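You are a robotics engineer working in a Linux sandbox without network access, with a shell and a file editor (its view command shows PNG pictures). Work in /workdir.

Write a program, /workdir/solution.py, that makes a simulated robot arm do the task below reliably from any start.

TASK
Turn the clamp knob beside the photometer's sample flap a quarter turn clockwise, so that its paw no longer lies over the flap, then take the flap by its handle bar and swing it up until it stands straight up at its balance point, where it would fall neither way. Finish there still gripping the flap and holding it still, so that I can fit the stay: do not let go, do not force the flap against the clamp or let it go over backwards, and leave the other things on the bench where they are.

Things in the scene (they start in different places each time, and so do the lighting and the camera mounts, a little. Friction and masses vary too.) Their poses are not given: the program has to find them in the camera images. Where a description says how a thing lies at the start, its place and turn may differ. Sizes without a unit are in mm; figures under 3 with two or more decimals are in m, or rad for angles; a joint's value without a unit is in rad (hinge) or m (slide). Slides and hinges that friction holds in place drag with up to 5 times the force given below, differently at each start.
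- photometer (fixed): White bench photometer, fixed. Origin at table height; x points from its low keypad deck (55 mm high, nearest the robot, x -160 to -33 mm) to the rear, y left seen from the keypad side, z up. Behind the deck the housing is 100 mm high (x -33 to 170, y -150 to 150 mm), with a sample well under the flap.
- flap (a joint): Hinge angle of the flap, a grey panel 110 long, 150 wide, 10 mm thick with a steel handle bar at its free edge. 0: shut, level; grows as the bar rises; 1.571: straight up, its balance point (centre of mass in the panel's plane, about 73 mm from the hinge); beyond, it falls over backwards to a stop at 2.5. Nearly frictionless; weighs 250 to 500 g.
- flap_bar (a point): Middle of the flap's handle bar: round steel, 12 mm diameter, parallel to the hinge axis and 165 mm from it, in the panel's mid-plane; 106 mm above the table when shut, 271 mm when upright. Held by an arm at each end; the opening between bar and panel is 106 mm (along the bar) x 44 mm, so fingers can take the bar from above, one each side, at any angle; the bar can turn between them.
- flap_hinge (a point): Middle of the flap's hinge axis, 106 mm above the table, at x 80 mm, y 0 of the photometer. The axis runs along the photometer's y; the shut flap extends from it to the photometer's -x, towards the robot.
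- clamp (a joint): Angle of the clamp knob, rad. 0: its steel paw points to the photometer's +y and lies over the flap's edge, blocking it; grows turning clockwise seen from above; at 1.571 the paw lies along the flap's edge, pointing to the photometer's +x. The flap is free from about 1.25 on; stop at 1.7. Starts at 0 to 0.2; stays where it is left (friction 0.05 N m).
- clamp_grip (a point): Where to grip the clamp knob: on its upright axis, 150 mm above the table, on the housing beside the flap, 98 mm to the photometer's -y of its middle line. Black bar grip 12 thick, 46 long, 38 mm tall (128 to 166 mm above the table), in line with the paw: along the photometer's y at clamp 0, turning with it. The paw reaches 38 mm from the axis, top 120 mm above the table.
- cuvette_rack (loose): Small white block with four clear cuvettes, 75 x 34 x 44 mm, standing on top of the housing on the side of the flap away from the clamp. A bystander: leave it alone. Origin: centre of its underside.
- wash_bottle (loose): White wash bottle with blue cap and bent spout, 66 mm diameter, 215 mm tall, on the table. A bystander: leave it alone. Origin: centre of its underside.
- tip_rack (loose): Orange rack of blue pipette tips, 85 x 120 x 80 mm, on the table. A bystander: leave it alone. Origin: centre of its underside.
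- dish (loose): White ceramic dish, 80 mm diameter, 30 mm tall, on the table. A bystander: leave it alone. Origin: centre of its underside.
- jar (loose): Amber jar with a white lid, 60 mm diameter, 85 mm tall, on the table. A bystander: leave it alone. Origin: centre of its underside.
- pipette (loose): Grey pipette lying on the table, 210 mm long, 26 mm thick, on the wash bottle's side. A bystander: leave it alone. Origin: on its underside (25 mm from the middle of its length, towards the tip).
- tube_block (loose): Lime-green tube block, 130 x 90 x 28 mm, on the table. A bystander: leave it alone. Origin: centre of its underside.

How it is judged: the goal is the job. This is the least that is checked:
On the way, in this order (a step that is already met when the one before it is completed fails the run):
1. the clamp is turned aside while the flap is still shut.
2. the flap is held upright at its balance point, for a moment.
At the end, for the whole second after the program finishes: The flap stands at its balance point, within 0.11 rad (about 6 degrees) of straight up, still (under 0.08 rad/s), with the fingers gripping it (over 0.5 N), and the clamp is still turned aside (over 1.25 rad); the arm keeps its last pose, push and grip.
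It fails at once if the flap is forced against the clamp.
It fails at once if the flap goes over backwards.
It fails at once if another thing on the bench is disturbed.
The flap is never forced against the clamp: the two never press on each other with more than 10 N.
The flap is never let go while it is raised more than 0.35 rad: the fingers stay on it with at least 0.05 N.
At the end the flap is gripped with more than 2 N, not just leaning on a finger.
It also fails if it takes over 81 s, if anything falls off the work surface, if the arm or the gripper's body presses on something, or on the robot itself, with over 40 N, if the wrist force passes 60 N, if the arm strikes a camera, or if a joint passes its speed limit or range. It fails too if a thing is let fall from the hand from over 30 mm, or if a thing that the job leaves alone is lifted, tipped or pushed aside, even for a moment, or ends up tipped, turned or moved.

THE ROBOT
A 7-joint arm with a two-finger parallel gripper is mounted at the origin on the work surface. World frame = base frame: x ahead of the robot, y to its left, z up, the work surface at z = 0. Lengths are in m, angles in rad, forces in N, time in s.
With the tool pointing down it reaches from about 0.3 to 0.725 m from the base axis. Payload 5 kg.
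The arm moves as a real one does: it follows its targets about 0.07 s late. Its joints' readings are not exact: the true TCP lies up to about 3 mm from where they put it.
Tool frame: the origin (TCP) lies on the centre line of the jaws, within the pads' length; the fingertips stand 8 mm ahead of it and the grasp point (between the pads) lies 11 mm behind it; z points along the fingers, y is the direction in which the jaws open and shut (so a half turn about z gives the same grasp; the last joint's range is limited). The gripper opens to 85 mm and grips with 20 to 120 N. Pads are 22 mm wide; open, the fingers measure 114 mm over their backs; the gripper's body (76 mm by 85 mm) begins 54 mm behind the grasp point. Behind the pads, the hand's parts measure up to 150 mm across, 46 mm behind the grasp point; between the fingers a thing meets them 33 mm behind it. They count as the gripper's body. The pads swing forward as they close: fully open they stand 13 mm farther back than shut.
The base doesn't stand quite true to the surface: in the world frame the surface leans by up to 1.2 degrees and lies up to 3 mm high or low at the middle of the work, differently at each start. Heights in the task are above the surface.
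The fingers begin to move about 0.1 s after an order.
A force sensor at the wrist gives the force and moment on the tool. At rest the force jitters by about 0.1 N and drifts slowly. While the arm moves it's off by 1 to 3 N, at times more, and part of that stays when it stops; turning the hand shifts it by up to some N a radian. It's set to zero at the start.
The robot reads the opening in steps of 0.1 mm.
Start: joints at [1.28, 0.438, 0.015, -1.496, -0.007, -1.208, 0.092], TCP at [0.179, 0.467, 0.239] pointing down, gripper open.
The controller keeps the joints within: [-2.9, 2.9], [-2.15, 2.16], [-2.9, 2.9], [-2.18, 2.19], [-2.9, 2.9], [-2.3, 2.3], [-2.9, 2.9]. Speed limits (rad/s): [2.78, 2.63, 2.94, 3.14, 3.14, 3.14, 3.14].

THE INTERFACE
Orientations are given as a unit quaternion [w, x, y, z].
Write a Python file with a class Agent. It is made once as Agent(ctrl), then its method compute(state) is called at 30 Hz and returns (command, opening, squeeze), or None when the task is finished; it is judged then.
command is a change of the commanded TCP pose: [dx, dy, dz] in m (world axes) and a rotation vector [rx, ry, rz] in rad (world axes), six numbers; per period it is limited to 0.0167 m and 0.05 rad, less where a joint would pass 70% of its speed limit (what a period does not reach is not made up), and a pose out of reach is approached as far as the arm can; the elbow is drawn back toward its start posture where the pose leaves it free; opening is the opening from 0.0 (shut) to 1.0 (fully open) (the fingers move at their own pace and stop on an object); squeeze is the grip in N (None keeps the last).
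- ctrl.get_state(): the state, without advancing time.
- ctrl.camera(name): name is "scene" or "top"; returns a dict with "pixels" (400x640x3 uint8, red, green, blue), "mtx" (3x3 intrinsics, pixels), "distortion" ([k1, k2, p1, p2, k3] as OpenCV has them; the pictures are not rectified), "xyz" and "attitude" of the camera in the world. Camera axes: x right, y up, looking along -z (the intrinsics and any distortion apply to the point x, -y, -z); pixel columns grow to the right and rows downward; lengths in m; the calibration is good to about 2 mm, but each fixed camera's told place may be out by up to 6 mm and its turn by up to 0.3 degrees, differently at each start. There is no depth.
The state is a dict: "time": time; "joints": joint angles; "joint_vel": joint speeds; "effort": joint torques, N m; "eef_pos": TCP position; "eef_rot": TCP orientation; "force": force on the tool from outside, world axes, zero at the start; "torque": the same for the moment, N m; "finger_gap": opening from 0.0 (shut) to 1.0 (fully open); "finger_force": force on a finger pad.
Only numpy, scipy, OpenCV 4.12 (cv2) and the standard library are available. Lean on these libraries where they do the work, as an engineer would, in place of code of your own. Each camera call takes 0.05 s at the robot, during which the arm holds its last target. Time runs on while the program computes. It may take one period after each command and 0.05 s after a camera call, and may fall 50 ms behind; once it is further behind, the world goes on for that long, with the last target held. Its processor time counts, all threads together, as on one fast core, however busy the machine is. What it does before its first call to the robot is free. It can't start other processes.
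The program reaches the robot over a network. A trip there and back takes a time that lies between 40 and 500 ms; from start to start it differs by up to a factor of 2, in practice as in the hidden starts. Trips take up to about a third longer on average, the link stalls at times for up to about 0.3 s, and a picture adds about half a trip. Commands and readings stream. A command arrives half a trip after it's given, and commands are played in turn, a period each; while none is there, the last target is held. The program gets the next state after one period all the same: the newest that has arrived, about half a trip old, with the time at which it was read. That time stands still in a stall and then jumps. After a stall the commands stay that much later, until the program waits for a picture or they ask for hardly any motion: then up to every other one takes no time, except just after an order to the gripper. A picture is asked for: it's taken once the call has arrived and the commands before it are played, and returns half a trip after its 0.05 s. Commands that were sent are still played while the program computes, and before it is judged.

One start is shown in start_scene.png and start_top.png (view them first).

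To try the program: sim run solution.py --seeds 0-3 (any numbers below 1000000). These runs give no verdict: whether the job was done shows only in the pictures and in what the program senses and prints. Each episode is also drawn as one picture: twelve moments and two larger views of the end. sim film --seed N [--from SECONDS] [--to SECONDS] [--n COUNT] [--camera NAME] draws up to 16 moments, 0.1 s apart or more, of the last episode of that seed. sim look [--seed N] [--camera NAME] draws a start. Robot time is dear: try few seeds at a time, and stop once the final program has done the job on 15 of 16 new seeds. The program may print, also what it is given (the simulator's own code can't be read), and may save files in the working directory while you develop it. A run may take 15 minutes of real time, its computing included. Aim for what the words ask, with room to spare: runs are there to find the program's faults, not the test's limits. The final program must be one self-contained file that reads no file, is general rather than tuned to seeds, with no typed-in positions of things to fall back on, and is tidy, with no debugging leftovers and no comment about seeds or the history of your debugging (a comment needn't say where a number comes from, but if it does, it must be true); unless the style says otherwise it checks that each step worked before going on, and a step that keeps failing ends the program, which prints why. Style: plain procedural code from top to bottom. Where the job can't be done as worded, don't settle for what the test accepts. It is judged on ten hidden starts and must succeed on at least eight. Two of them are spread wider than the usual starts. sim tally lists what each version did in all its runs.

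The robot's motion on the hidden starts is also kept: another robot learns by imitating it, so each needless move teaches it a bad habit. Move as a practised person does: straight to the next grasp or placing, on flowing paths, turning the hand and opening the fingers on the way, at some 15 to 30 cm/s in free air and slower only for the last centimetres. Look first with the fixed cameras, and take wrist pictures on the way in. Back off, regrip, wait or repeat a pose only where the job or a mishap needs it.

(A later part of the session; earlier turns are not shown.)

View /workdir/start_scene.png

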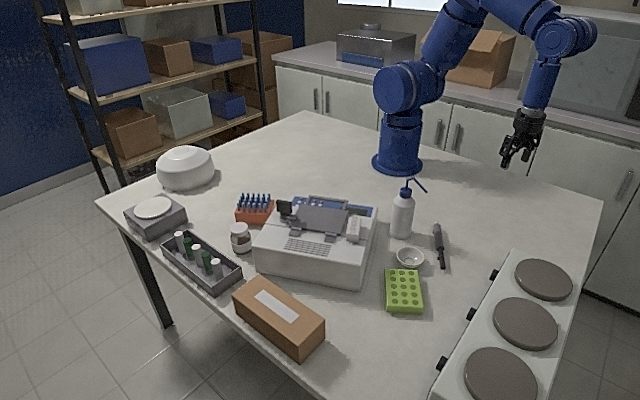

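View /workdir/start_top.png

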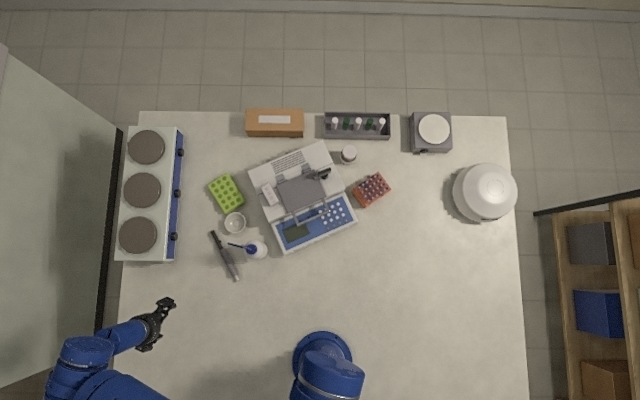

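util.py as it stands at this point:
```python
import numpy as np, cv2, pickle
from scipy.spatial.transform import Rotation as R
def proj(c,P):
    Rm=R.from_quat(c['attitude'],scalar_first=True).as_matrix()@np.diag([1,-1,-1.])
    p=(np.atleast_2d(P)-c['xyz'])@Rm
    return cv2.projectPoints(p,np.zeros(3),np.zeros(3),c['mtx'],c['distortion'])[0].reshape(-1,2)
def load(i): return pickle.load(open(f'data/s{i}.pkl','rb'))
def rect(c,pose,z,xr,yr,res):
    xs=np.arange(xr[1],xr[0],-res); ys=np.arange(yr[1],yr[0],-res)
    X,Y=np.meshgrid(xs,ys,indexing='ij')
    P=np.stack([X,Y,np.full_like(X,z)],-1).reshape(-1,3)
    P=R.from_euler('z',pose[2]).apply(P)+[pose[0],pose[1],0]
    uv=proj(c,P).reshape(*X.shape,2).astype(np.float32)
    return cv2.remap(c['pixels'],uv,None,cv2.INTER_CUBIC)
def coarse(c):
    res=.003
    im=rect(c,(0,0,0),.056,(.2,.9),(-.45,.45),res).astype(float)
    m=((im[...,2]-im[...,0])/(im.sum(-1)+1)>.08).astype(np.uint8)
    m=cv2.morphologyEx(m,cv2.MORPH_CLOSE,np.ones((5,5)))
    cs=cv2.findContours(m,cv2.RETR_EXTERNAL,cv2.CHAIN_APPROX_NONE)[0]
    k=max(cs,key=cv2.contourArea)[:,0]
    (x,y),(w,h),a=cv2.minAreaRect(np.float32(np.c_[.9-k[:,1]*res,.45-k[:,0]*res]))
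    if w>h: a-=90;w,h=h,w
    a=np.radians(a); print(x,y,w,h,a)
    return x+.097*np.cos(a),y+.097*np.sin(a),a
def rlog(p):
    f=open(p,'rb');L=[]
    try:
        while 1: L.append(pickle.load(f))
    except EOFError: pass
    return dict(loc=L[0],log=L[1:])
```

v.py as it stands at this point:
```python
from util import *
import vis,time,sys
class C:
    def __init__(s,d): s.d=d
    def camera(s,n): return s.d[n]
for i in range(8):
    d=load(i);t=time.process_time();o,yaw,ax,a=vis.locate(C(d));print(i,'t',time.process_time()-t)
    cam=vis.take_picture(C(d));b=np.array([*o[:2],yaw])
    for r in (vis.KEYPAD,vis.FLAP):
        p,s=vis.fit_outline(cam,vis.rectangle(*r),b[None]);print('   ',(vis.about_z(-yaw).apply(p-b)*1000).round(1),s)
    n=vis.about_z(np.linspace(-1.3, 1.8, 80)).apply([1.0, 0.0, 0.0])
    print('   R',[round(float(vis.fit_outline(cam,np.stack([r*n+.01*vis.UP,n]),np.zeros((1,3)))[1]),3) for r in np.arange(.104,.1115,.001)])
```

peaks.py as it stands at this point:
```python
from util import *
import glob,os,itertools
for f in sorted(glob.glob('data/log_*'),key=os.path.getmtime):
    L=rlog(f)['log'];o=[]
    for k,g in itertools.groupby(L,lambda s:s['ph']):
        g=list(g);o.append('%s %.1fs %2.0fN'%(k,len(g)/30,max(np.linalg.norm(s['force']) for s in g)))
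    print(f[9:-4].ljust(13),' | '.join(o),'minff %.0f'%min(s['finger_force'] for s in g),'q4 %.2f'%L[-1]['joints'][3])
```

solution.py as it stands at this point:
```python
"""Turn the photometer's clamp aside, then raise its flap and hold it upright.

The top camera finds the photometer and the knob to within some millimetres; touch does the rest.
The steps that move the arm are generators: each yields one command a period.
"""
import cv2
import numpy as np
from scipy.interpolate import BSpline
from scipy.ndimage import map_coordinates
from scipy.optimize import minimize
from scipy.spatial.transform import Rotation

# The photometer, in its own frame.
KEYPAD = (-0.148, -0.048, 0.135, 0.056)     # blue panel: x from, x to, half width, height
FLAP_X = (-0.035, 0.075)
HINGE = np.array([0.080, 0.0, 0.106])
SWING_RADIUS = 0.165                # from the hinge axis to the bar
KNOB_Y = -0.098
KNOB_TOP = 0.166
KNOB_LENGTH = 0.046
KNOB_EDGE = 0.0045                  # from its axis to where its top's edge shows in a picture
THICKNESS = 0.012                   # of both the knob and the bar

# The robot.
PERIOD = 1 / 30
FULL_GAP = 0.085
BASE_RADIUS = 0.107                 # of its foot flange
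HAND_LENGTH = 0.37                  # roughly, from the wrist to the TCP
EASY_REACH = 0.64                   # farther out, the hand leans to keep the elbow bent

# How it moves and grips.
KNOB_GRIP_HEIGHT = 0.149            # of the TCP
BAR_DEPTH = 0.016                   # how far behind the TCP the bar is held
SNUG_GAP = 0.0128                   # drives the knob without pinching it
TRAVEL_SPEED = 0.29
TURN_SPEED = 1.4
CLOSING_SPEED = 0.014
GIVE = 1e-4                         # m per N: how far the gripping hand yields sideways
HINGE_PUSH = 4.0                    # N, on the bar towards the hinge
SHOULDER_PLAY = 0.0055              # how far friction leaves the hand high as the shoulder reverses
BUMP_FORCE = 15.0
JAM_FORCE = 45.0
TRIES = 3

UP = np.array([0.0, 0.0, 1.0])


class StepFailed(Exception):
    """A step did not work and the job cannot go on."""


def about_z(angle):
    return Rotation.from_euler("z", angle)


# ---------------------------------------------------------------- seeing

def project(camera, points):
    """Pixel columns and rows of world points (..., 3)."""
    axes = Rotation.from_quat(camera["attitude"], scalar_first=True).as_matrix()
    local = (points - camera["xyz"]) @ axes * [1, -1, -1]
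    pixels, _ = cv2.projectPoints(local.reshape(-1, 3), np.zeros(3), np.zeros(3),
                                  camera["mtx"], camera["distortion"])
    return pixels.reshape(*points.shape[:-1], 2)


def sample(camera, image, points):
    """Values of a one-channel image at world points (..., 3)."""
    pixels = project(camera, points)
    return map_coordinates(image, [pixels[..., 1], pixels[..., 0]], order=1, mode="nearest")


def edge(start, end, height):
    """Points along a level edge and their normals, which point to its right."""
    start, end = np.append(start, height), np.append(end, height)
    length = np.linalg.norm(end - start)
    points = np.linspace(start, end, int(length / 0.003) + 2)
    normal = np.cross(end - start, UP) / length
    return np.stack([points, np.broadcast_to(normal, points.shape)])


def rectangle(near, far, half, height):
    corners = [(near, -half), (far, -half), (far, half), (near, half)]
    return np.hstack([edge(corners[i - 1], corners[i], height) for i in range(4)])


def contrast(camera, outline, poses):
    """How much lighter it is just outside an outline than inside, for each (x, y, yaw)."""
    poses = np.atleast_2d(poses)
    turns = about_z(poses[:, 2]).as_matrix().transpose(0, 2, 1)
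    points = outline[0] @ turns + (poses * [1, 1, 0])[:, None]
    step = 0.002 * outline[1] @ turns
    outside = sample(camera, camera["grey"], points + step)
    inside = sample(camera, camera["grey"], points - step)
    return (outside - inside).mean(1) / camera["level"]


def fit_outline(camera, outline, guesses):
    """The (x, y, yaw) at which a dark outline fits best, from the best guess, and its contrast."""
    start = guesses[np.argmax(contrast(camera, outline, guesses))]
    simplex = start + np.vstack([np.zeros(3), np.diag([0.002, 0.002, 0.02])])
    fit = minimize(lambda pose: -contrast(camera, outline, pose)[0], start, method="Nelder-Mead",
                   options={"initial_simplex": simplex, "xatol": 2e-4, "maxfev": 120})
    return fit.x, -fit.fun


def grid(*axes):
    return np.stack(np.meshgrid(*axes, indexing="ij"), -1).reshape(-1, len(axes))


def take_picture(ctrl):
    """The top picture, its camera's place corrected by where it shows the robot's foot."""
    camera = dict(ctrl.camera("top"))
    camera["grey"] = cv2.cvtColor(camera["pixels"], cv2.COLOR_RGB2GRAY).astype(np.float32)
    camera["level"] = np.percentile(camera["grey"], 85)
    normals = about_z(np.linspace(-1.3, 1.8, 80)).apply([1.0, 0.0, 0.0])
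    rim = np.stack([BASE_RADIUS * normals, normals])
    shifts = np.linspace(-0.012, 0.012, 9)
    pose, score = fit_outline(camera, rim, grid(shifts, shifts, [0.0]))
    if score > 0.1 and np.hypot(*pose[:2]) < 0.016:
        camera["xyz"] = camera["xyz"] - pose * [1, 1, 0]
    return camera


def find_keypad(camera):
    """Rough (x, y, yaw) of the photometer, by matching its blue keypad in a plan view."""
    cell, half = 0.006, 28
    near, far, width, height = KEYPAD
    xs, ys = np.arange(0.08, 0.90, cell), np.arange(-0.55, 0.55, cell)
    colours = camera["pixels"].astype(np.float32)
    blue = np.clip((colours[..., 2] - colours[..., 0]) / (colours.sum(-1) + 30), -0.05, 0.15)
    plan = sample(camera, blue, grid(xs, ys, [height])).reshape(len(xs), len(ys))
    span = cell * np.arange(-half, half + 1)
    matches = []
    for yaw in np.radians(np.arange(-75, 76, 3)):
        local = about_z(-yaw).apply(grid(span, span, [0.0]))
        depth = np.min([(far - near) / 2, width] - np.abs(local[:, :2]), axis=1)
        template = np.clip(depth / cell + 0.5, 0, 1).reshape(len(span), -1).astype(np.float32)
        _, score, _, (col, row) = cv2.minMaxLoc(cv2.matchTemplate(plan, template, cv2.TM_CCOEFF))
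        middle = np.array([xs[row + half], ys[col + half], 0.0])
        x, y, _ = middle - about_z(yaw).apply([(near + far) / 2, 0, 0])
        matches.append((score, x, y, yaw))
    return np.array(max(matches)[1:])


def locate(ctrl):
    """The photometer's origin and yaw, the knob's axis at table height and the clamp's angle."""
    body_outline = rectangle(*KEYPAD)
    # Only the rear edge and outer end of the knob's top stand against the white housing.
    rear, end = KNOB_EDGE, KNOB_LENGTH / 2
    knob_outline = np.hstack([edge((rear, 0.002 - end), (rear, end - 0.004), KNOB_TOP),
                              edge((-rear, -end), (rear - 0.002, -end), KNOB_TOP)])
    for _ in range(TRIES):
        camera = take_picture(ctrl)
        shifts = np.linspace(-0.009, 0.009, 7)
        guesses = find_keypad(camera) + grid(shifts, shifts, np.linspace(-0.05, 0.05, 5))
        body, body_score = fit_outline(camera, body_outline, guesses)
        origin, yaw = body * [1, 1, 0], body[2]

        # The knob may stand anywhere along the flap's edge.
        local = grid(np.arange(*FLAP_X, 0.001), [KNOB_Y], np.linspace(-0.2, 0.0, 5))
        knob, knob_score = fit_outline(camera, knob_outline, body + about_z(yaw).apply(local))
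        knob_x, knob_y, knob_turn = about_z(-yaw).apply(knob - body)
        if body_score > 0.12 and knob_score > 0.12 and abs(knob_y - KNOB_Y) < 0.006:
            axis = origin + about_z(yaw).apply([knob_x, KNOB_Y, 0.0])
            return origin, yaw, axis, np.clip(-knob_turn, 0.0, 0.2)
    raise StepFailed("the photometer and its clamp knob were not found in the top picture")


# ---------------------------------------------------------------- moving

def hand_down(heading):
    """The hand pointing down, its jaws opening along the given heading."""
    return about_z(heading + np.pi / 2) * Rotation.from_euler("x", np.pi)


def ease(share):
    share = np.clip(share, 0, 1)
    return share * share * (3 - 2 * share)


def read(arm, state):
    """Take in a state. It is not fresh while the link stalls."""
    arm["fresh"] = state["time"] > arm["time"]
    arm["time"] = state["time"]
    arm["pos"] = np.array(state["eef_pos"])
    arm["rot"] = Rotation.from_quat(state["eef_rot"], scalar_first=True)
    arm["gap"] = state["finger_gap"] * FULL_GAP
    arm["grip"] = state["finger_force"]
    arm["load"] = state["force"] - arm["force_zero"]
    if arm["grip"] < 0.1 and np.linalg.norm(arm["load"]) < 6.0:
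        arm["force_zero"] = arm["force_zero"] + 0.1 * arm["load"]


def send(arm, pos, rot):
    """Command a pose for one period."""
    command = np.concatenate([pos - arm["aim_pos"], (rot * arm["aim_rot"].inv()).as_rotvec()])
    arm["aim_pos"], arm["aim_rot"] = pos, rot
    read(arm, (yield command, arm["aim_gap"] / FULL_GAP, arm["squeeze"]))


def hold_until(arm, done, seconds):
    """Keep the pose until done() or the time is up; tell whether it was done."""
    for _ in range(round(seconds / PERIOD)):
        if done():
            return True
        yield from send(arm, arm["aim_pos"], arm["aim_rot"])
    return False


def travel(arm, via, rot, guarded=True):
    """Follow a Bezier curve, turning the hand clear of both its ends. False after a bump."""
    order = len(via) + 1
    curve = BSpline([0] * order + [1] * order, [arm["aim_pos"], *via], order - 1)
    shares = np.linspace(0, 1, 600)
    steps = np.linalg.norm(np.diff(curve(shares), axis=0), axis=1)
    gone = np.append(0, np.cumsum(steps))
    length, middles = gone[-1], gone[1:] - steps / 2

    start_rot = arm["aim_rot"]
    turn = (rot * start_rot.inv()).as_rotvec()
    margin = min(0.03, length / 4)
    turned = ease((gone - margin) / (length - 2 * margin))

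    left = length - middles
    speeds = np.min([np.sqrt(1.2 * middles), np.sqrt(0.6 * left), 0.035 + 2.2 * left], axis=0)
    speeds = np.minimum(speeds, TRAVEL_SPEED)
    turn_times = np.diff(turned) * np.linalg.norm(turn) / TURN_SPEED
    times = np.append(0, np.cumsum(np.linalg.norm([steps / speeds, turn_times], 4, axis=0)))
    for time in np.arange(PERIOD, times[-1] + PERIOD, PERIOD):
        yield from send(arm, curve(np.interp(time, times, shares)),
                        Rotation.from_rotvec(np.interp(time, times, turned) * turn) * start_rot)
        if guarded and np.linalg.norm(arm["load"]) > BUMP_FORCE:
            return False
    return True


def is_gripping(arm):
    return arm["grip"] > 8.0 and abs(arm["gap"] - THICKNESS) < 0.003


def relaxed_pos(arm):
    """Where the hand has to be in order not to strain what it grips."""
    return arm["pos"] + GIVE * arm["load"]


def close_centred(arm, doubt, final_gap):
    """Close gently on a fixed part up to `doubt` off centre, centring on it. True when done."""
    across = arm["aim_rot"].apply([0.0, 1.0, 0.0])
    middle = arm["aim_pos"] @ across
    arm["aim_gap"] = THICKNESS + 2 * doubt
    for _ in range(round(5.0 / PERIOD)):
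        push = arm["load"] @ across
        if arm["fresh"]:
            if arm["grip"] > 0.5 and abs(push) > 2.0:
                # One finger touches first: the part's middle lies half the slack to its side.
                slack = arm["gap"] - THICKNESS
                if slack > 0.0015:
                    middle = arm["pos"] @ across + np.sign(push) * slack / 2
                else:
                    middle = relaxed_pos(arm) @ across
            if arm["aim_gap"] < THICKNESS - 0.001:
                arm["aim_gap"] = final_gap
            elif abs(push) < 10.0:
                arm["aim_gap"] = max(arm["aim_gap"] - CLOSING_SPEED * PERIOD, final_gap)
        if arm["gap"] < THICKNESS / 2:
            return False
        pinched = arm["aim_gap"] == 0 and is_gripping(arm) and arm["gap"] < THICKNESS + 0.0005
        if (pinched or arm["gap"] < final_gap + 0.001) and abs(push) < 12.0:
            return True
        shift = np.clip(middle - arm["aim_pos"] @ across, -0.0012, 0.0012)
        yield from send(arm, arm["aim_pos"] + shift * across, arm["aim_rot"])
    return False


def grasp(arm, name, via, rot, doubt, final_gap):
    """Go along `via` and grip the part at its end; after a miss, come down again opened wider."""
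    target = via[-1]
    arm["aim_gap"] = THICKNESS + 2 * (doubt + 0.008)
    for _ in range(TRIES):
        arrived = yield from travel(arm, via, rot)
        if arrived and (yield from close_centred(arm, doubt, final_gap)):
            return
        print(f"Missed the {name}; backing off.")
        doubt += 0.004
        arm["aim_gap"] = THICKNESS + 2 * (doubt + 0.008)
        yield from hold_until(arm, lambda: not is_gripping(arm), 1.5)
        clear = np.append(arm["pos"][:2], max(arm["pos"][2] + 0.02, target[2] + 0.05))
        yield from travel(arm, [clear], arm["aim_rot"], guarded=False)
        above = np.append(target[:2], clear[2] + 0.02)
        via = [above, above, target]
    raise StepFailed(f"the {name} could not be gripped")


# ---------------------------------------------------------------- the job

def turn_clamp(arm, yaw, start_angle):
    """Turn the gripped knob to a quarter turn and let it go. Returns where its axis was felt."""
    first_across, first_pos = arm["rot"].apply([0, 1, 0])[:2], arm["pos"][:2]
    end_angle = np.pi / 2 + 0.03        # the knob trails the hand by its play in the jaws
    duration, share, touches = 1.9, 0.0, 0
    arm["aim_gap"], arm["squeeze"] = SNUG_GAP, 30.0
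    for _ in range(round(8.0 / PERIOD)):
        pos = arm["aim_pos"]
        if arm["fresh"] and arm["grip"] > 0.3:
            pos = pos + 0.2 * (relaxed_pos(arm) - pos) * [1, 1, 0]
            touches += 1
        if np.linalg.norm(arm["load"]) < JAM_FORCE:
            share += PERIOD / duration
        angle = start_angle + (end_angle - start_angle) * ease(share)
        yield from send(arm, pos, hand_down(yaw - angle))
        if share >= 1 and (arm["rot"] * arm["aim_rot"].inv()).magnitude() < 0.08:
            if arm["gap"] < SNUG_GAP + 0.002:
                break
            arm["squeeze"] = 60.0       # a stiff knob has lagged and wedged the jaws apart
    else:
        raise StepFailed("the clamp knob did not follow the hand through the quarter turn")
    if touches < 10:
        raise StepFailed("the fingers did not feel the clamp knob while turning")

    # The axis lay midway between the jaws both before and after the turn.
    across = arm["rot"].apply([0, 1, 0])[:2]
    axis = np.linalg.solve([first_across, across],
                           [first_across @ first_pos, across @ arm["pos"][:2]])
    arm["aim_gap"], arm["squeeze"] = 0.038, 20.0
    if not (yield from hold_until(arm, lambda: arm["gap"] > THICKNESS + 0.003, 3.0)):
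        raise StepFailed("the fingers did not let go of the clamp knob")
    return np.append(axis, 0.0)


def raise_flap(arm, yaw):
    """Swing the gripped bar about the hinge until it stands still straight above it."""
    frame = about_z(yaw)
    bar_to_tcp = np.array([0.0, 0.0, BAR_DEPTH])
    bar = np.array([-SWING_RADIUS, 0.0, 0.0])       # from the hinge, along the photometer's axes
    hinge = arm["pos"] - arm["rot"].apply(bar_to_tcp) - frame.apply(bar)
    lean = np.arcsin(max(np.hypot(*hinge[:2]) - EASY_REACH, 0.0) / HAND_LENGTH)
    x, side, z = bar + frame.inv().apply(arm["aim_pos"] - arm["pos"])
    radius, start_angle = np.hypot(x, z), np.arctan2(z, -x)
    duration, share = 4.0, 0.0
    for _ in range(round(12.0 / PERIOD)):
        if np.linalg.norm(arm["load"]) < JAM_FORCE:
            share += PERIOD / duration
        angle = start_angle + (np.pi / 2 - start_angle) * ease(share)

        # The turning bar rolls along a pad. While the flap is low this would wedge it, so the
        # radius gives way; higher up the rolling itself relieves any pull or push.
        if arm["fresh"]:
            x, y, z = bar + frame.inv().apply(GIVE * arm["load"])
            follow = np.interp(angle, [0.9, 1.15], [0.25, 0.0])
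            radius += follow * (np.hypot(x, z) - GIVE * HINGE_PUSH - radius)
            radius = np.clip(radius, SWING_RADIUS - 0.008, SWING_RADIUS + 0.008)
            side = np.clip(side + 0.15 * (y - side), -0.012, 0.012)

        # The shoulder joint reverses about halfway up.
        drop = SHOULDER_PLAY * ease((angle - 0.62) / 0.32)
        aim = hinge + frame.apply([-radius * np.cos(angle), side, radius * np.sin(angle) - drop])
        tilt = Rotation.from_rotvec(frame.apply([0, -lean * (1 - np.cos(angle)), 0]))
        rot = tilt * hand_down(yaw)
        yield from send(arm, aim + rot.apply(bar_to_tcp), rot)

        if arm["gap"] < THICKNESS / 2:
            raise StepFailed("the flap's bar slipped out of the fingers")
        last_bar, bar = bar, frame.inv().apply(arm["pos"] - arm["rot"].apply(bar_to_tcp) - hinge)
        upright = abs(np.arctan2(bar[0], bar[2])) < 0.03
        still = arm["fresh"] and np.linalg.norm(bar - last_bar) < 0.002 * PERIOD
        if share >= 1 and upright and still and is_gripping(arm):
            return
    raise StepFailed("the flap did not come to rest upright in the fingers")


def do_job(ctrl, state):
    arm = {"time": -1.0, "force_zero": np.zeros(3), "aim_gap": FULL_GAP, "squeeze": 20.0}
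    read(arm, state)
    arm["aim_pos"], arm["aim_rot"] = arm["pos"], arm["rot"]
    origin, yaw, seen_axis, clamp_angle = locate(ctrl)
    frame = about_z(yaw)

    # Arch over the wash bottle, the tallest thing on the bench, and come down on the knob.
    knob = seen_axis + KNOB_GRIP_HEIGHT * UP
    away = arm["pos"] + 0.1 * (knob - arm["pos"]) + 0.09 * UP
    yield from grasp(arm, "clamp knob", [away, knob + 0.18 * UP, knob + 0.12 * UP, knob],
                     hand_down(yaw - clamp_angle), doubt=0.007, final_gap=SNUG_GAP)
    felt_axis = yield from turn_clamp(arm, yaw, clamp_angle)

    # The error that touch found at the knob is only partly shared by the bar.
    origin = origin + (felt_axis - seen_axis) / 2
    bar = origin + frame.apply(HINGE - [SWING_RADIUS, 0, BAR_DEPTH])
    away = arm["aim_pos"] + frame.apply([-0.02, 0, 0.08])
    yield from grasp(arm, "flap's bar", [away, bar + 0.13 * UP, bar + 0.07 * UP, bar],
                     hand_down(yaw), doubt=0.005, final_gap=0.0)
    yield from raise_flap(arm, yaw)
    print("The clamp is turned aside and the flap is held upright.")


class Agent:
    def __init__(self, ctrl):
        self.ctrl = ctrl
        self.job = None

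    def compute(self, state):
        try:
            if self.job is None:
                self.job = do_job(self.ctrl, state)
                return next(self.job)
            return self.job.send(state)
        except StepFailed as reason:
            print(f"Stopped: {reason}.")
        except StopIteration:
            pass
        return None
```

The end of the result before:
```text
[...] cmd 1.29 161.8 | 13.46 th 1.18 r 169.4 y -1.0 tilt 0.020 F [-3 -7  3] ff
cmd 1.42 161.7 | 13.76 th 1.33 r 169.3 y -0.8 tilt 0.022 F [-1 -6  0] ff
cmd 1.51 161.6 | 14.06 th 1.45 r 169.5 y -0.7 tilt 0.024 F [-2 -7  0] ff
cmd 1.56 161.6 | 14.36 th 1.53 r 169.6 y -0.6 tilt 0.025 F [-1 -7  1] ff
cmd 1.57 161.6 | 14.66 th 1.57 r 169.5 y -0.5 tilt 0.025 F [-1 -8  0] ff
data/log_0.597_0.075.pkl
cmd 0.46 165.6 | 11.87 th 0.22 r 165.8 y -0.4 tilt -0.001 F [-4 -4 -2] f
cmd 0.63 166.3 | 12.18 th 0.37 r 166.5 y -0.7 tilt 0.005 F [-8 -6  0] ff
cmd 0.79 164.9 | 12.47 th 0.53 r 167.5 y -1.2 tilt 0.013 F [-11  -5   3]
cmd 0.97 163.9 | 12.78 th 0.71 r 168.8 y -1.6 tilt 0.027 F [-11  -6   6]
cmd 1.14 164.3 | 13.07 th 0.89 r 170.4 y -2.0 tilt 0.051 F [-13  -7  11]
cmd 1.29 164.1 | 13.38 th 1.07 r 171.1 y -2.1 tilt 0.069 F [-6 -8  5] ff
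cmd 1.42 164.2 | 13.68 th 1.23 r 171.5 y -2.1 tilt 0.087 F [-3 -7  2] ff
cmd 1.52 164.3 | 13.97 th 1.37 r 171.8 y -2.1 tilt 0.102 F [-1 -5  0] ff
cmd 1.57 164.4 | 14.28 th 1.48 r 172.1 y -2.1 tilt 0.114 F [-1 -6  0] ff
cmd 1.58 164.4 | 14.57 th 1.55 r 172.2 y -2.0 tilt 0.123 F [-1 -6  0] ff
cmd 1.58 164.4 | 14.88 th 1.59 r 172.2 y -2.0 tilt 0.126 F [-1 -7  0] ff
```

```bash
cd /workdir; ls -t pics | head -7; cat > v.py <<'E'
from util import *
import glob,os,solution as S
t=[]
for i in (6,7):
    f=max(glob.glob(f'pics/film_*_{i}.png'),key=os.path.getmtime);im=cv2.imread(f);print(im.shape)
    d=load(i);c=d['scene']
    o,yaw,ax,a=S.locate(type('C',(),{'camera':lambda s,n:d[n]})());F=S.about_z(yaw)
    big=cv2.resize(im[675:,600:],None,fx=5,fy=5,interpolation=cv2.INTER_CUBIC)
    k=450/400*5; P=lambda p:((proj(c,o+F.apply(p))+.5-[320-800/3,0])*k).astype(np.int32)
    for th,col in((1.571,(0,255,0)),(1.46,(0,0,255)),(1.68,(0,0,255))):
        u=np.array([-np.cos(th),0,np.sin(th)]);cv2.polylines(big,[P([S.HINGE+[0,.059,0],S.HINGE+[0,.059,0]+.165*u,S.HINGE+[0,-.059,0]+.165*u])],False,col,1)
    cv2.polylines(big,[P([[-.033,.15,.1],[.17,.15,.1],[.17,-.15,.1],[-.033,-.15,.1]])],True,(255,0,0),1)
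    x,y=P([S.HINGE])[0];t.append(big[y-500:y+300,x-400:x+400])
cv2.imwrite('pics/a.png',np.hstack(t))
for f in glob.glob('data/log_*'):
    d=rlog(f);o,yaw,ax,_=d['loc'];F=S.about_z(-yaw);L=d['log'];p=np.array([s['eef_pos'] for s in L]);q=F.apply(p-o)
    n=[s['ph'] for s in L].index('close');m=(q[:n,1]>.15)&(q[:n,1]<.36)
    k=[s['ph'] for s in L].index('open');G=[s for s in L[k:] if s['ph']=='go'];best=1
    for s in G:
        r=R.from_quat(s['eef_rot'],scalar_first=True);g=s['finger_gap']*.0425
        if g<.018: continue
        pts=F.apply(s['eef_pos']+r.apply(S.grid([-.011,0,.011],[-g-.015,-g,g,g+.015],[.008,-.01,-.03]))-ax)-[0,0,.147]
        best=min(best,np.linalg.norm(np.maximum(abs(pts)-[.023,.006,.019],0),axis=1).min())
    print(f,'z over bottle zone %.3f peak %.3f'%(p[:n][m,2].min(),p[:n,2].max()),'knob clearance %.3f'%best)
E
python3 v.py; sed 's/^    frame = about_z(yaw)\n    LOG//; s/^    knob = seen_axis + KNOB/    seen_axis = seen_axis + frame.apply([0.018,0,0]); knob = seen_axis + KNOB/' exp.py > miss.py; sim run miss.py --seeds 10; cat solution.py
```

View /workdir/pics/a.png

```text
film_39_11.png
film_39_10.png
film_39_9.png
film_39_8.png
film_39_7.png
film_39_6.png
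film_33_9.png
(1125, 1200, 3)
(1125, 1200, 3)
data/log_0.559_-0.039.pkl z over bottle zone 0.290 peak 0.305 knob clearance 0.010
data/log_0.560_-0.048.pkl z over bottle zone 0.289 peak 0.305 knob clearance 0.011
data/log_0.597_0.075.pkl z over bottle zone 0.286 peak 0.308 knob clearance 0.011
data/log_0.501_-0.112.pkl z over bottle zone 0.295 peak 0.304 knob clearance 0.008
data/log_0.551_-0.172.pkl z over bottle zone 0.299 peak 0.304 knob clearance 0.006
data/log_0.565_0.019.pkl z over bottle zone 0.293 peak 0.307 knob clearance 0.009
seed 10: stopped at 3.70 s: the force at the wrist passed 60 N (3.7 s, 0.07 s of it while the program computed)
  peaks (forces smoothed over 0.04 s; joint_speed as a share of its limit): {'wrist_N': 68.46, 'joint_speed': 0.3}
  printed:
    base [-0.0008  0.0019 -0.015 ] 0.34925028681755066
    body [0.5646 0.0195 0.1524] 0.256 knob [ 0.0122 -0.0982 -0.1008  0.4446]
    data/log_0.565_0.019.pkl
seed 10 drawn, picture: /workdir/pics/film_40_10.png
1 run
"""Turn the photometer's clamp aside, then raise its flap and hold it upright.

The top camera finds the photometer and the knob to within some millimetres; touch does the rest.
The steps that move the arm are generators: each yields one command a period.
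"""
import cv2
import numpy as np
from scipy.interpolate import BSpline
from scipy.ndimage import map_coordinates
from scipy.optimize import minimize
from scipy.spatial.transform import Rotation

# The photometer, in its own frame.
KEYPAD = (-0.148, -0.048, 0.135, 0.056)     # blue panel: x from, x to, half width, height
FLAP_X = (-0.035, 0.075)
HINGE = np.array([0.080, 0.0, 0.106])
SWING_RADIUS = 0.165                # from the hinge axis to the bar
KNOB_Y = -0.098
KNOB_TOP = 0.166
KNOB_LENGTH = 0.046
KNOB_EDGE = 0.0045                  # from its axis to where its top's edge shows in a picture
THICKNESS = 0.012                   # of both the knob and the bar

# The robot.
PERIOD = 1 / 30
FULL_GAP = 0.085
BASE_RADIUS = 0.107                 # of its foot flange
HAND_LENGTH = 0.37                  # roughly, from the wrist to the TCP
EASY_REACH = 0.64                   # farther out, the hand leans to keep the elbow bent

# How it moves and grips.
KNOB_GRIP_HEIGHT = 0.149            # of the TCP
BAR_DEPTH = 0.016                   # how far behind the TCP the bar is held
SNUG_GAP = 0.0128                   # drives the knob without pinching it
TRAVEL_SPEED = 0.29
TURN_SPEED = 1.4
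CLOSING_SPEED = 0.014
GIVE = 1e-4                         # m per N: how far the gripping hand yields sideways
HINGE_PUSH = 4.0                    # N, on the bar towards the hinge
SHOULDER_PLAY = 0.0055              # how far friction leaves the hand high as the shoulder reverses
BUMP_FORCE = 15.0
JAM_FORCE = 45.0
TRIES = 3

UP = np.array([0.0, 0.0, 1.0])


class StepFailed(Exception):
    """A step did not work and the job cannot go on."""


def about_z(angle):
    return Rotation.from_euler("z", angle)


# ---------------------------------------------------------------- seeing

def project(camera, points):
    """Pixel columns and rows of world points (..., 3)."""
    axes = Rotation.from_quat(camera["attitude"], scalar_first=True).as_matrix()
    local = (points - camera["xyz"]) @ axes * [1, -1, -1]
    pixels, _ = cv2.projectPoints(local.reshape(-1, 3), np.zeros(3), np.zeros(3),
                                  camera["mtx"], camera["distortion"])
    return pixels.reshape(*points.shape[:-1], 2)


def sample(camera, image, points):
    """Values of a one-channel image at world points (..., 3)."""
    pixels = project(camera, points)
    return map_coordinates(image, [pixels[..., 1], pixels[..., 0]], order=1, mode="nearest")


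def edge(start, end, height):
    """Points along a level edge and their normals, which point to its right."""
    start, end = np.append(start, height), np.append(end, height)
    length = np.linalg.norm(end - start)
    points = np.linspace(start, end, int(length / 0.003) + 2)
    normal = np.cross(end - start, UP) / length
    return np.stack([points, np.broadcast_to(normal, points.shape)])


def rectangle(near, far, half, height):
    corners = [(near, -half), (far, -half), (far, half), (near, half)]
    return np.hstack([edge(corners[i - 1], corners[i], height) for i in range(4)])


def contrast(camera, outline, poses):
    """How much lighter it is just outside an outline than inside, for each (x, y, yaw)."""
    poses = np.atleast_2d(poses)
    turns = about_z(poses[:, 2]).as_matrix().transpose(0, 2, 1)
    points = outline[0] @ turns + (poses * [1, 1, 0])[:, None]
    step = 0.002 * outline[1] @ turns
    outside = sample(camera, camera["grey"], points + step)
    inside = sample(camera, camera["grey"], points - step)
    return (outside - inside).mean(1) / camera["level"]


def fit_outline(camera, outline, guesses):
    """The (x, y, yaw) at which a dark outline fits best, from the best guess, and its contrast."""
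    start = guesses[np.argmax(contrast(camera, outline, guesses))]
    simplex = start + np.vstack([np.zeros(3), np.diag([0.002, 0.002, 0.02])])
    fit = minimize(lambda pose: -contrast(camera, outline, pose)[0], start, method="Nelder-Mead",
                   options={"initial_simplex": simplex, "xatol": 2e-4, "maxfev": 120})
    return fit.x, -fit.fun


def grid(*axes):
    return np.stack(np.meshgrid(*axes, indexing="ij"), -1).reshape(-1, len(axes))


def take_picture(ctrl):
    """The top picture, its camera's place corrected by where it shows the robot's foot."""
    camera = dict(ctrl.camera("top"))
    camera["grey"] = cv2.cvtColor(camera["pixels"], cv2.COLOR_RGB2GRAY).astype(np.float32)
    camera["level"] = np.percentile(camera["grey"], 85)
    normals = about_z(np.linspace(-1.3, 1.8, 80)).apply([1.0, 0.0, 0.0])
    rim = np.stack([BASE_RADIUS * normals, normals])
    shifts = np.linspace(-0.012, 0.012, 9)
    pose, score = fit_outline(camera, rim, grid(shifts, shifts, [0.0]))
    if score > 0.1 and np.hypot(*pose[:2]) < 0.016:
        camera["xyz"] = camera["xyz"] - pose * [1, 1, 0]
    return camera


def find_keypad(camera):
    """Rough (x, y, yaw) of the photometer, by matching its blue keypad in a plan view."""
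    cell, half = 0.006, 28
    near, far, width, height = KEYPAD
    xs, ys = np.arange(0.08, 0.90, cell), np.arange(-0.55, 0.55, cell)
    colours = camera["pixels"].astype(np.float32)
    blue = np.clip((colours[..., 2] - colours[..., 0]) / (colours.sum(-1) + 30), -0.05, 0.15)
    plan = sample(camera, blue, grid(xs, ys, [height])).reshape(len(xs), len(ys))
    span = cell * np.arange(-half, half + 1)
    matches = []
    for yaw in np.radians(np.arange(-75, 76, 3)):
        local = about_z(-yaw).apply(grid(span, span, [0.0]))
        depth = np.min([(far - near) / 2, width] - np.abs(local[:, :2]), axis=1)
        template = np.clip(depth / cell + 0.5, 0, 1).reshape(len(span), -1).astype(np.float32)
        _, score, _, (col, row) = cv2.minMaxLoc(cv2.matchTemplate(plan, template, cv2.TM_CCOEFF))
        middle = np.array([xs[row + half], ys[col + half], 0.0])
        x, y, _ = middle - about_z(yaw).apply([(near + far) / 2, 0, 0])
        matches.append((score, x, y, yaw))
    return np.array(max(matches)[1:])


def locate(ctrl):
    """The photometer's origin and yaw, the knob's axis at table height and the clamp's angle."""
    body_outline = rectangle(*KEYPAD)
    # Only the rear edge and outer end of the knob's top stand against the white housing.
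    rear, end = KNOB_EDGE, KNOB_LENGTH / 2
    knob_outline = np.hstack([edge((rear, 0.002 - end), (rear, end - 0.004), KNOB_TOP),
                              edge((-rear, -end), (rear - 0.002, -end), KNOB_TOP)])
    for _ in range(TRIES):
        camera = take_picture(ctrl)
        shifts = np.linspace(-0.009, 0.009, 7)
        guesses = find_keypad(camera) + grid(shifts, shifts, np.linspace(-0.05, 0.05, 5))
        body, body_score = fit_outline(camera, body_outline, guesses)
        origin, yaw = body * [1, 1, 0], body[2]

        # The knob may stand anywhere along the flap's edge.
        local = grid(np.arange(*FLAP_X, 0.001), [KNOB_Y], np.linspace(-0.2, 0.0, 5))
        knob, knob_score = fit_outline(camera, knob_outline, body + about_z(yaw).apply(local))
        knob_x, knob_y, knob_turn = about_z(-yaw).apply(knob - body)
        if body_score > 0.12 and knob_score > 0.12 and abs(knob_y - KNOB_Y) < 0.006:
            axis = origin + about_z(yaw).apply([knob_x, KNOB_Y, 0.0])
            return origin, yaw, axis, np.clip(-knob_turn, 0.0, 0.2)
    raise StepFailed("the photometer and its clamp knob were not found in the top picture")


# ---------------------------------------------------------------- moving

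def hand_down(heading):
    """The hand pointing down, its jaws opening along the given heading."""
    return about_z(heading + np.pi / 2) * Rotation.from_euler("x", np.pi)


def ease(share):
    share = np.clip(share, 0, 1)
    return share * share * (3 - 2 * share)


def read(arm, state):
    """Take in a state. It is not fresh while the link stalls."""
    arm["fresh"] = state["time"] > arm["time"]
    arm["time"] = state["time"]
    arm["pos"] = np.array(state["eef_pos"])
    arm["rot"] = Rotation.from_quat(state["eef_rot"], scalar_first=True)
    arm["gap"] = state["finger_gap"] * FULL_GAP
    arm["grip"] = state["finger_force"]
    arm["load"] = state["force"] - arm["force_zero"]
    if arm["grip"] < 0.1 and np.linalg.norm(arm["load"]) < 6.0:
        arm["force_zero"] = arm["force_zero"] + 0.1 * arm["load"]


def send(arm, pos, rot):
    """Command a pose for one period."""
    command = np.concatenate([pos - arm["aim_pos"], (rot * arm["aim_rot"].inv()).as_rotvec()])
    arm["aim_pos"], arm["aim_rot"] = pos, rot
    read(arm, (yield command, arm["aim_gap"] / FULL_GAP, arm["squeeze"]))


def hold_until(arm, done, seconds):
    """Keep the pose until done() or the time is up; tell whether it was done."""
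    for _ in range(round(seconds / PERIOD)):
        if done():
            return True
        yield from send(arm, arm["aim_pos"], arm["aim_rot"])
    return False


def travel(arm, via, rot, guarded=True):
    """Follow a Bezier curve, turning the hand clear of both its ends. False after a bump."""
    order = len(via) + 1
    curve = BSpline([0] * order + [1] * order, [arm["aim_pos"], *via], order - 1)
    shares = np.linspace(0, 1, 600)
    steps = np.linalg.norm(np.diff(curve(shares), axis=0), axis=1)
    gone = np.append(0, np.cumsum(steps))
    length, middles = gone[-1], gone[1:] - steps / 2

    start_rot = arm["aim_rot"]
    turn = (rot * start_rot.inv()).as_rotvec()
    margin = min(0.03, length / 4)
    turned = ease((gone - margin) / (length - 2 * margin))

    left = length - middles
    speeds = np.min([np.sqrt(1.2 * middles), np.sqrt(0.6 * left), 0.035 + 2.2 * left], axis=0)
    speeds = np.minimum(speeds, TRAVEL_SPEED)
    turn_times = np.diff(turned) * np.linalg.norm(turn) / TURN_SPEED
    times = np.append(0, np.cumsum(np.linalg.norm([steps / speeds, turn_times], 4, axis=0)))
    for time in np.arange(PERIOD, times[-1] + PERIOD, PERIOD):
        yield from send(arm, curve(np.interp(time, times, shares)),
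                        Rotation.from_rotvec(np.interp(time, times, turned) * turn) * start_rot)
        if guarded and np.linalg.norm(arm["load"]) > BUMP_FORCE:
            return False
    return True


def is_gripping(arm):
    return arm["grip"] > 8.0 and abs(arm["gap"] - THICKNESS) < 0.003


def relaxed_pos(arm):
    """Where the hand has to be in order not to strain what it grips."""
    return arm["pos"] + GIVE * arm["load"]


def close_centred(arm, doubt, final_gap):
    """Close gently on a fixed part up to `doubt` off centre, centring on it. True when done."""
    across = arm["aim_rot"].apply([0.0, 1.0, 0.0])
    middle = arm["aim_pos"] @ across
    arm["aim_gap"] = THICKNESS + 2 * doubt
    for _ in range(round(5.0 / PERIOD)):
        push = arm["load"] @ across
        if arm["fresh"]:
            if arm["grip"] > 0.5 and abs(push) > 2.0:
                # One finger touches first: the part's middle lies half the slack to its side.
                slack = arm["gap"] - THICKNESS
                if slack > 0.0015:
                    middle = arm["pos"] @ across + np.sign(push) * slack / 2
                else:
                    middle = relaxed_pos(arm) @ across
            if arm["aim_gap"] < THICKNESS - 0.001:
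                arm["aim_gap"] = final_gap
            elif abs(push) < 10.0:
                arm["aim_gap"] = max(arm["aim_gap"] - CLOSING_SPEED * PERIOD, final_gap)
        if arm["gap"] < THICKNESS / 2:
            return False
        pinched = arm["aim_gap"] == 0 and is_gripping(arm) and arm["gap"] < THICKNESS + 0.0005
        if (pinched or arm["gap"] < final_gap + 0.001) and abs(push) < 12.0:
            return True
        shift = np.clip(middle - arm["aim_pos"] @ across, -0.0012, 0.0012)
        yield from send(arm, arm["aim_pos"] + shift * across, arm["aim_rot"])
    return False


def grasp(arm, name, via, rot, doubt, final_gap):
    """Go along `via` and grip the part at its end; after a miss, come down again opened wider."""
    target = via[-1]
    arm["aim_gap"] = THICKNESS + 2 * (doubt + 0.008)
    for _ in range(TRIES):
        arrived = yield from travel(arm, via, rot)
        if arrived and (yield from close_centred(arm, doubt, final_gap)):
            return
        print(f"Missed the {name}; backing off.")
        doubt += 0.004
        arm["aim_gap"] = THICKNESS + 2 * (doubt + 0.008)
        yield from hold_until(arm, lambda: not is_gripping(arm), 1.5)
        clear = np.append(arm["pos"][:2], max(arm["pos"][2] + 0.02, target[2] + 0.05))
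        yield from travel(arm, [clear], arm["aim_rot"], guarded=False)
        above = np.append(target[:2], clear[2] + 0.02)
        via = [above, above, target]
    raise StepFailed(f"the {name} could not be gripped")


# ---------------------------------------------------------------- the job

def turn_clamp(arm, yaw, start_angle):
    """Turn the gripped knob to a quarter turn and let it go. Returns where its axis was felt."""
    first_across, first_pos = arm["rot"].apply([0, 1, 0])[:2], arm["pos"][:2]
    end_angle = np.pi / 2 + 0.03        # the knob trails the hand by its play in the jaws
    duration, share, touches = 1.9, 0.0, 0
    arm["aim_gap"], arm["squeeze"] = SNUG_GAP, 30.0
    for _ in range(round(8.0 / PERIOD)):
        pos = arm["aim_pos"]
        if arm["fresh"] and arm["grip"] > 0.3:
            pos = pos + 0.2 * (relaxed_pos(arm) - pos) * [1, 1, 0]
            touches += 1
        if np.linalg.norm(arm["load"]) < JAM_FORCE:
            share += PERIOD / duration
        angle = start_angle + (end_angle - start_angle) * ease(share)
        yield from send(arm, pos, hand_down(yaw - angle))
        if share >= 1 and (arm["rot"] * arm["aim_rot"].inv()).magnitude() < 0.08:
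            if arm["gap"] < SNUG_GAP + 0.002:
                break
            arm["squeeze"] = 60.0       # a stiff knob has lagged and wedged the jaws apart
    else:
        raise StepFailed("the clamp knob did not follow the hand through the quarter turn")
    if touches < 10:
        raise StepFailed("the fingers did not feel the clamp knob while turning")

    # The axis lay midway between the jaws both before and after the turn.
    across = arm["rot"].apply([0, 1, 0])[:2]
    axis = np.linalg.solve([first_across, across],
                           [first_across @ first_pos, across @ arm["pos"][:2]])
    arm["aim_gap"], arm["squeeze"] = 0.038, 20.0
    if not (yield from hold_until(arm, lambda: arm["gap"] > THICKNESS + 0.003, 3.0)):
        raise StepFailed("the fingers did not let go of the clamp knob")
    return np.append(axis, 0.0)


def raise_flap(arm, yaw):
    """Swing the gripped bar about the hinge until it stands still straight above it."""
    frame = about_z(yaw)
    bar_to_tcp = np.array([0.0, 0.0, BAR_DEPTH])
    bar = np.array([-SWING_RADIUS, 0.0, 0.0])       # from the hinge, along the photometer's axes
    hinge = arm["pos"] - arm["rot"].apply(bar_to_tcp) - frame.apply(bar)
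    lean = np.arcsin(max(np.hypot(*hinge[:2]) - EASY_REACH, 0.0) / HAND_LENGTH)
    x, side, z = bar + frame.inv().apply(arm["aim_pos"] - arm["pos"])
    radius, start_angle = np.hypot(x, z), np.arctan2(z, -x)
    duration, share = 4.0, 0.0
    for _ in range(round(12.0 / PERIOD)):
        if np.linalg.norm(arm["load"]) < JAM_FORCE:
            share += PERIOD / duration
        angle = start_angle + (np.pi / 2 - start_angle) * ease(share)

        # The turning bar rolls along a pad. While the flap is low this would wedge it, so the
        # radius gives way; higher up the rolling itself relieves any pull or push.
        if arm["fresh"]:
            x, y, z = bar + frame.inv().apply(GIVE * arm["load"])
            follow = np.interp(angle, [0.9, 1.15], [0.25, 0.0])
            radius += follow * (np.hypot(x, z) - GIVE * HINGE_PUSH - radius)
            radius = np.clip(radius, SWING_RADIUS - 0.008, SWING_RADIUS + 0.008)
            side = np.clip(side + 0.15 * (y - side), -0.012, 0.012)

        # The shoulder joint reverses about halfway up.
        drop = SHOULDER_PLAY * ease((angle - 0.62) / 0.32)
        aim = hinge + frame.apply([-radius * np.cos(angle), side, radius * np.sin(angle) - drop])
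        tilt = Rotation.from_rotvec(frame.apply([0, -lean * (1 - np.cos(angle)), 0]))
        rot = tilt * hand_down(yaw)
        yield from send(arm, aim + rot.apply(bar_to_tcp), rot)

        if arm["gap"] < THICKNESS / 2:
            raise StepFailed("the flap's bar slipped out of the fingers")
        last_bar, bar = bar, frame.inv().apply(arm["pos"] - arm["rot"].apply(bar_to_tcp) - hinge)
        upright = abs(np.arctan2(bar[0], bar[2])) < 0.03
        still = arm["fresh"] and np.linalg.norm(bar - last_bar) < 0.002 * PERIOD
        if share >= 1 and upright and still and is_gripping(arm):
            return
    raise StepFailed("the flap did not come to rest upright in the fingers")


def do_job(ctrl, state):
    arm = {"time": -1.0, "force_zero": np.zeros(3), "aim_gap": FULL_GAP, "squeeze": 20.0}
    read(arm, state)
    arm["aim_pos"], arm["aim_rot"] = arm["pos"], arm["rot"]
    origin, yaw, seen_axis, clamp_angle = locate(ctrl)
    frame = about_z(yaw)

    # Arch over the wash bottle, the tallest thing on the bench, and come down on the knob.
    knob = seen_axis + KNOB_GRIP_HEIGHT * UP
    away = arm["pos"] + 0.1 * (knob - arm["pos"]) + 0.09 * UP
    yield from grasp(arm, "clamp knob", [away, knob + 0.18 * UP, knob + 0.12 * UP, knob],
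                     hand_down(yaw - clamp_angle), doubt=0.007, final_gap=SNUG_GAP)
    felt_axis = yield from turn_clamp(arm, yaw, clamp_angle)

    # The error that touch found at the knob is only partly shared by the bar.
    origin = origin + (felt_axis - seen_axis) / 2
    bar = origin + frame.apply(HINGE - [SWING_RADIUS, 0, BAR_DEPTH])
    away = arm["aim_pos"] + frame.apply([-0.02, 0, 0.08])
    yield from grasp(arm, "flap's bar", [away, bar + 0.13 * UP, bar + 0.07 * UP, bar],
                     hand_down(yaw), doubt=0.005, final_gap=0.0)
    yield from raise_flap(arm, yaw)
    print("The clamp is turned aside and the flap is held upright.")


class Agent:
    def __init__(self, ctrl):
        self.ctrl = ctrl
        self.job = None

    def compute(self, state):
        try:
            if self.job is None:
                self.job = do_job(self.ctrl, state)
                return next(self.job)
            return self.job.send(state)
        except StepFailed as reason:
            print(f"Stopped: {reason}.")
        except StopIteration:
            pass
        return None
```

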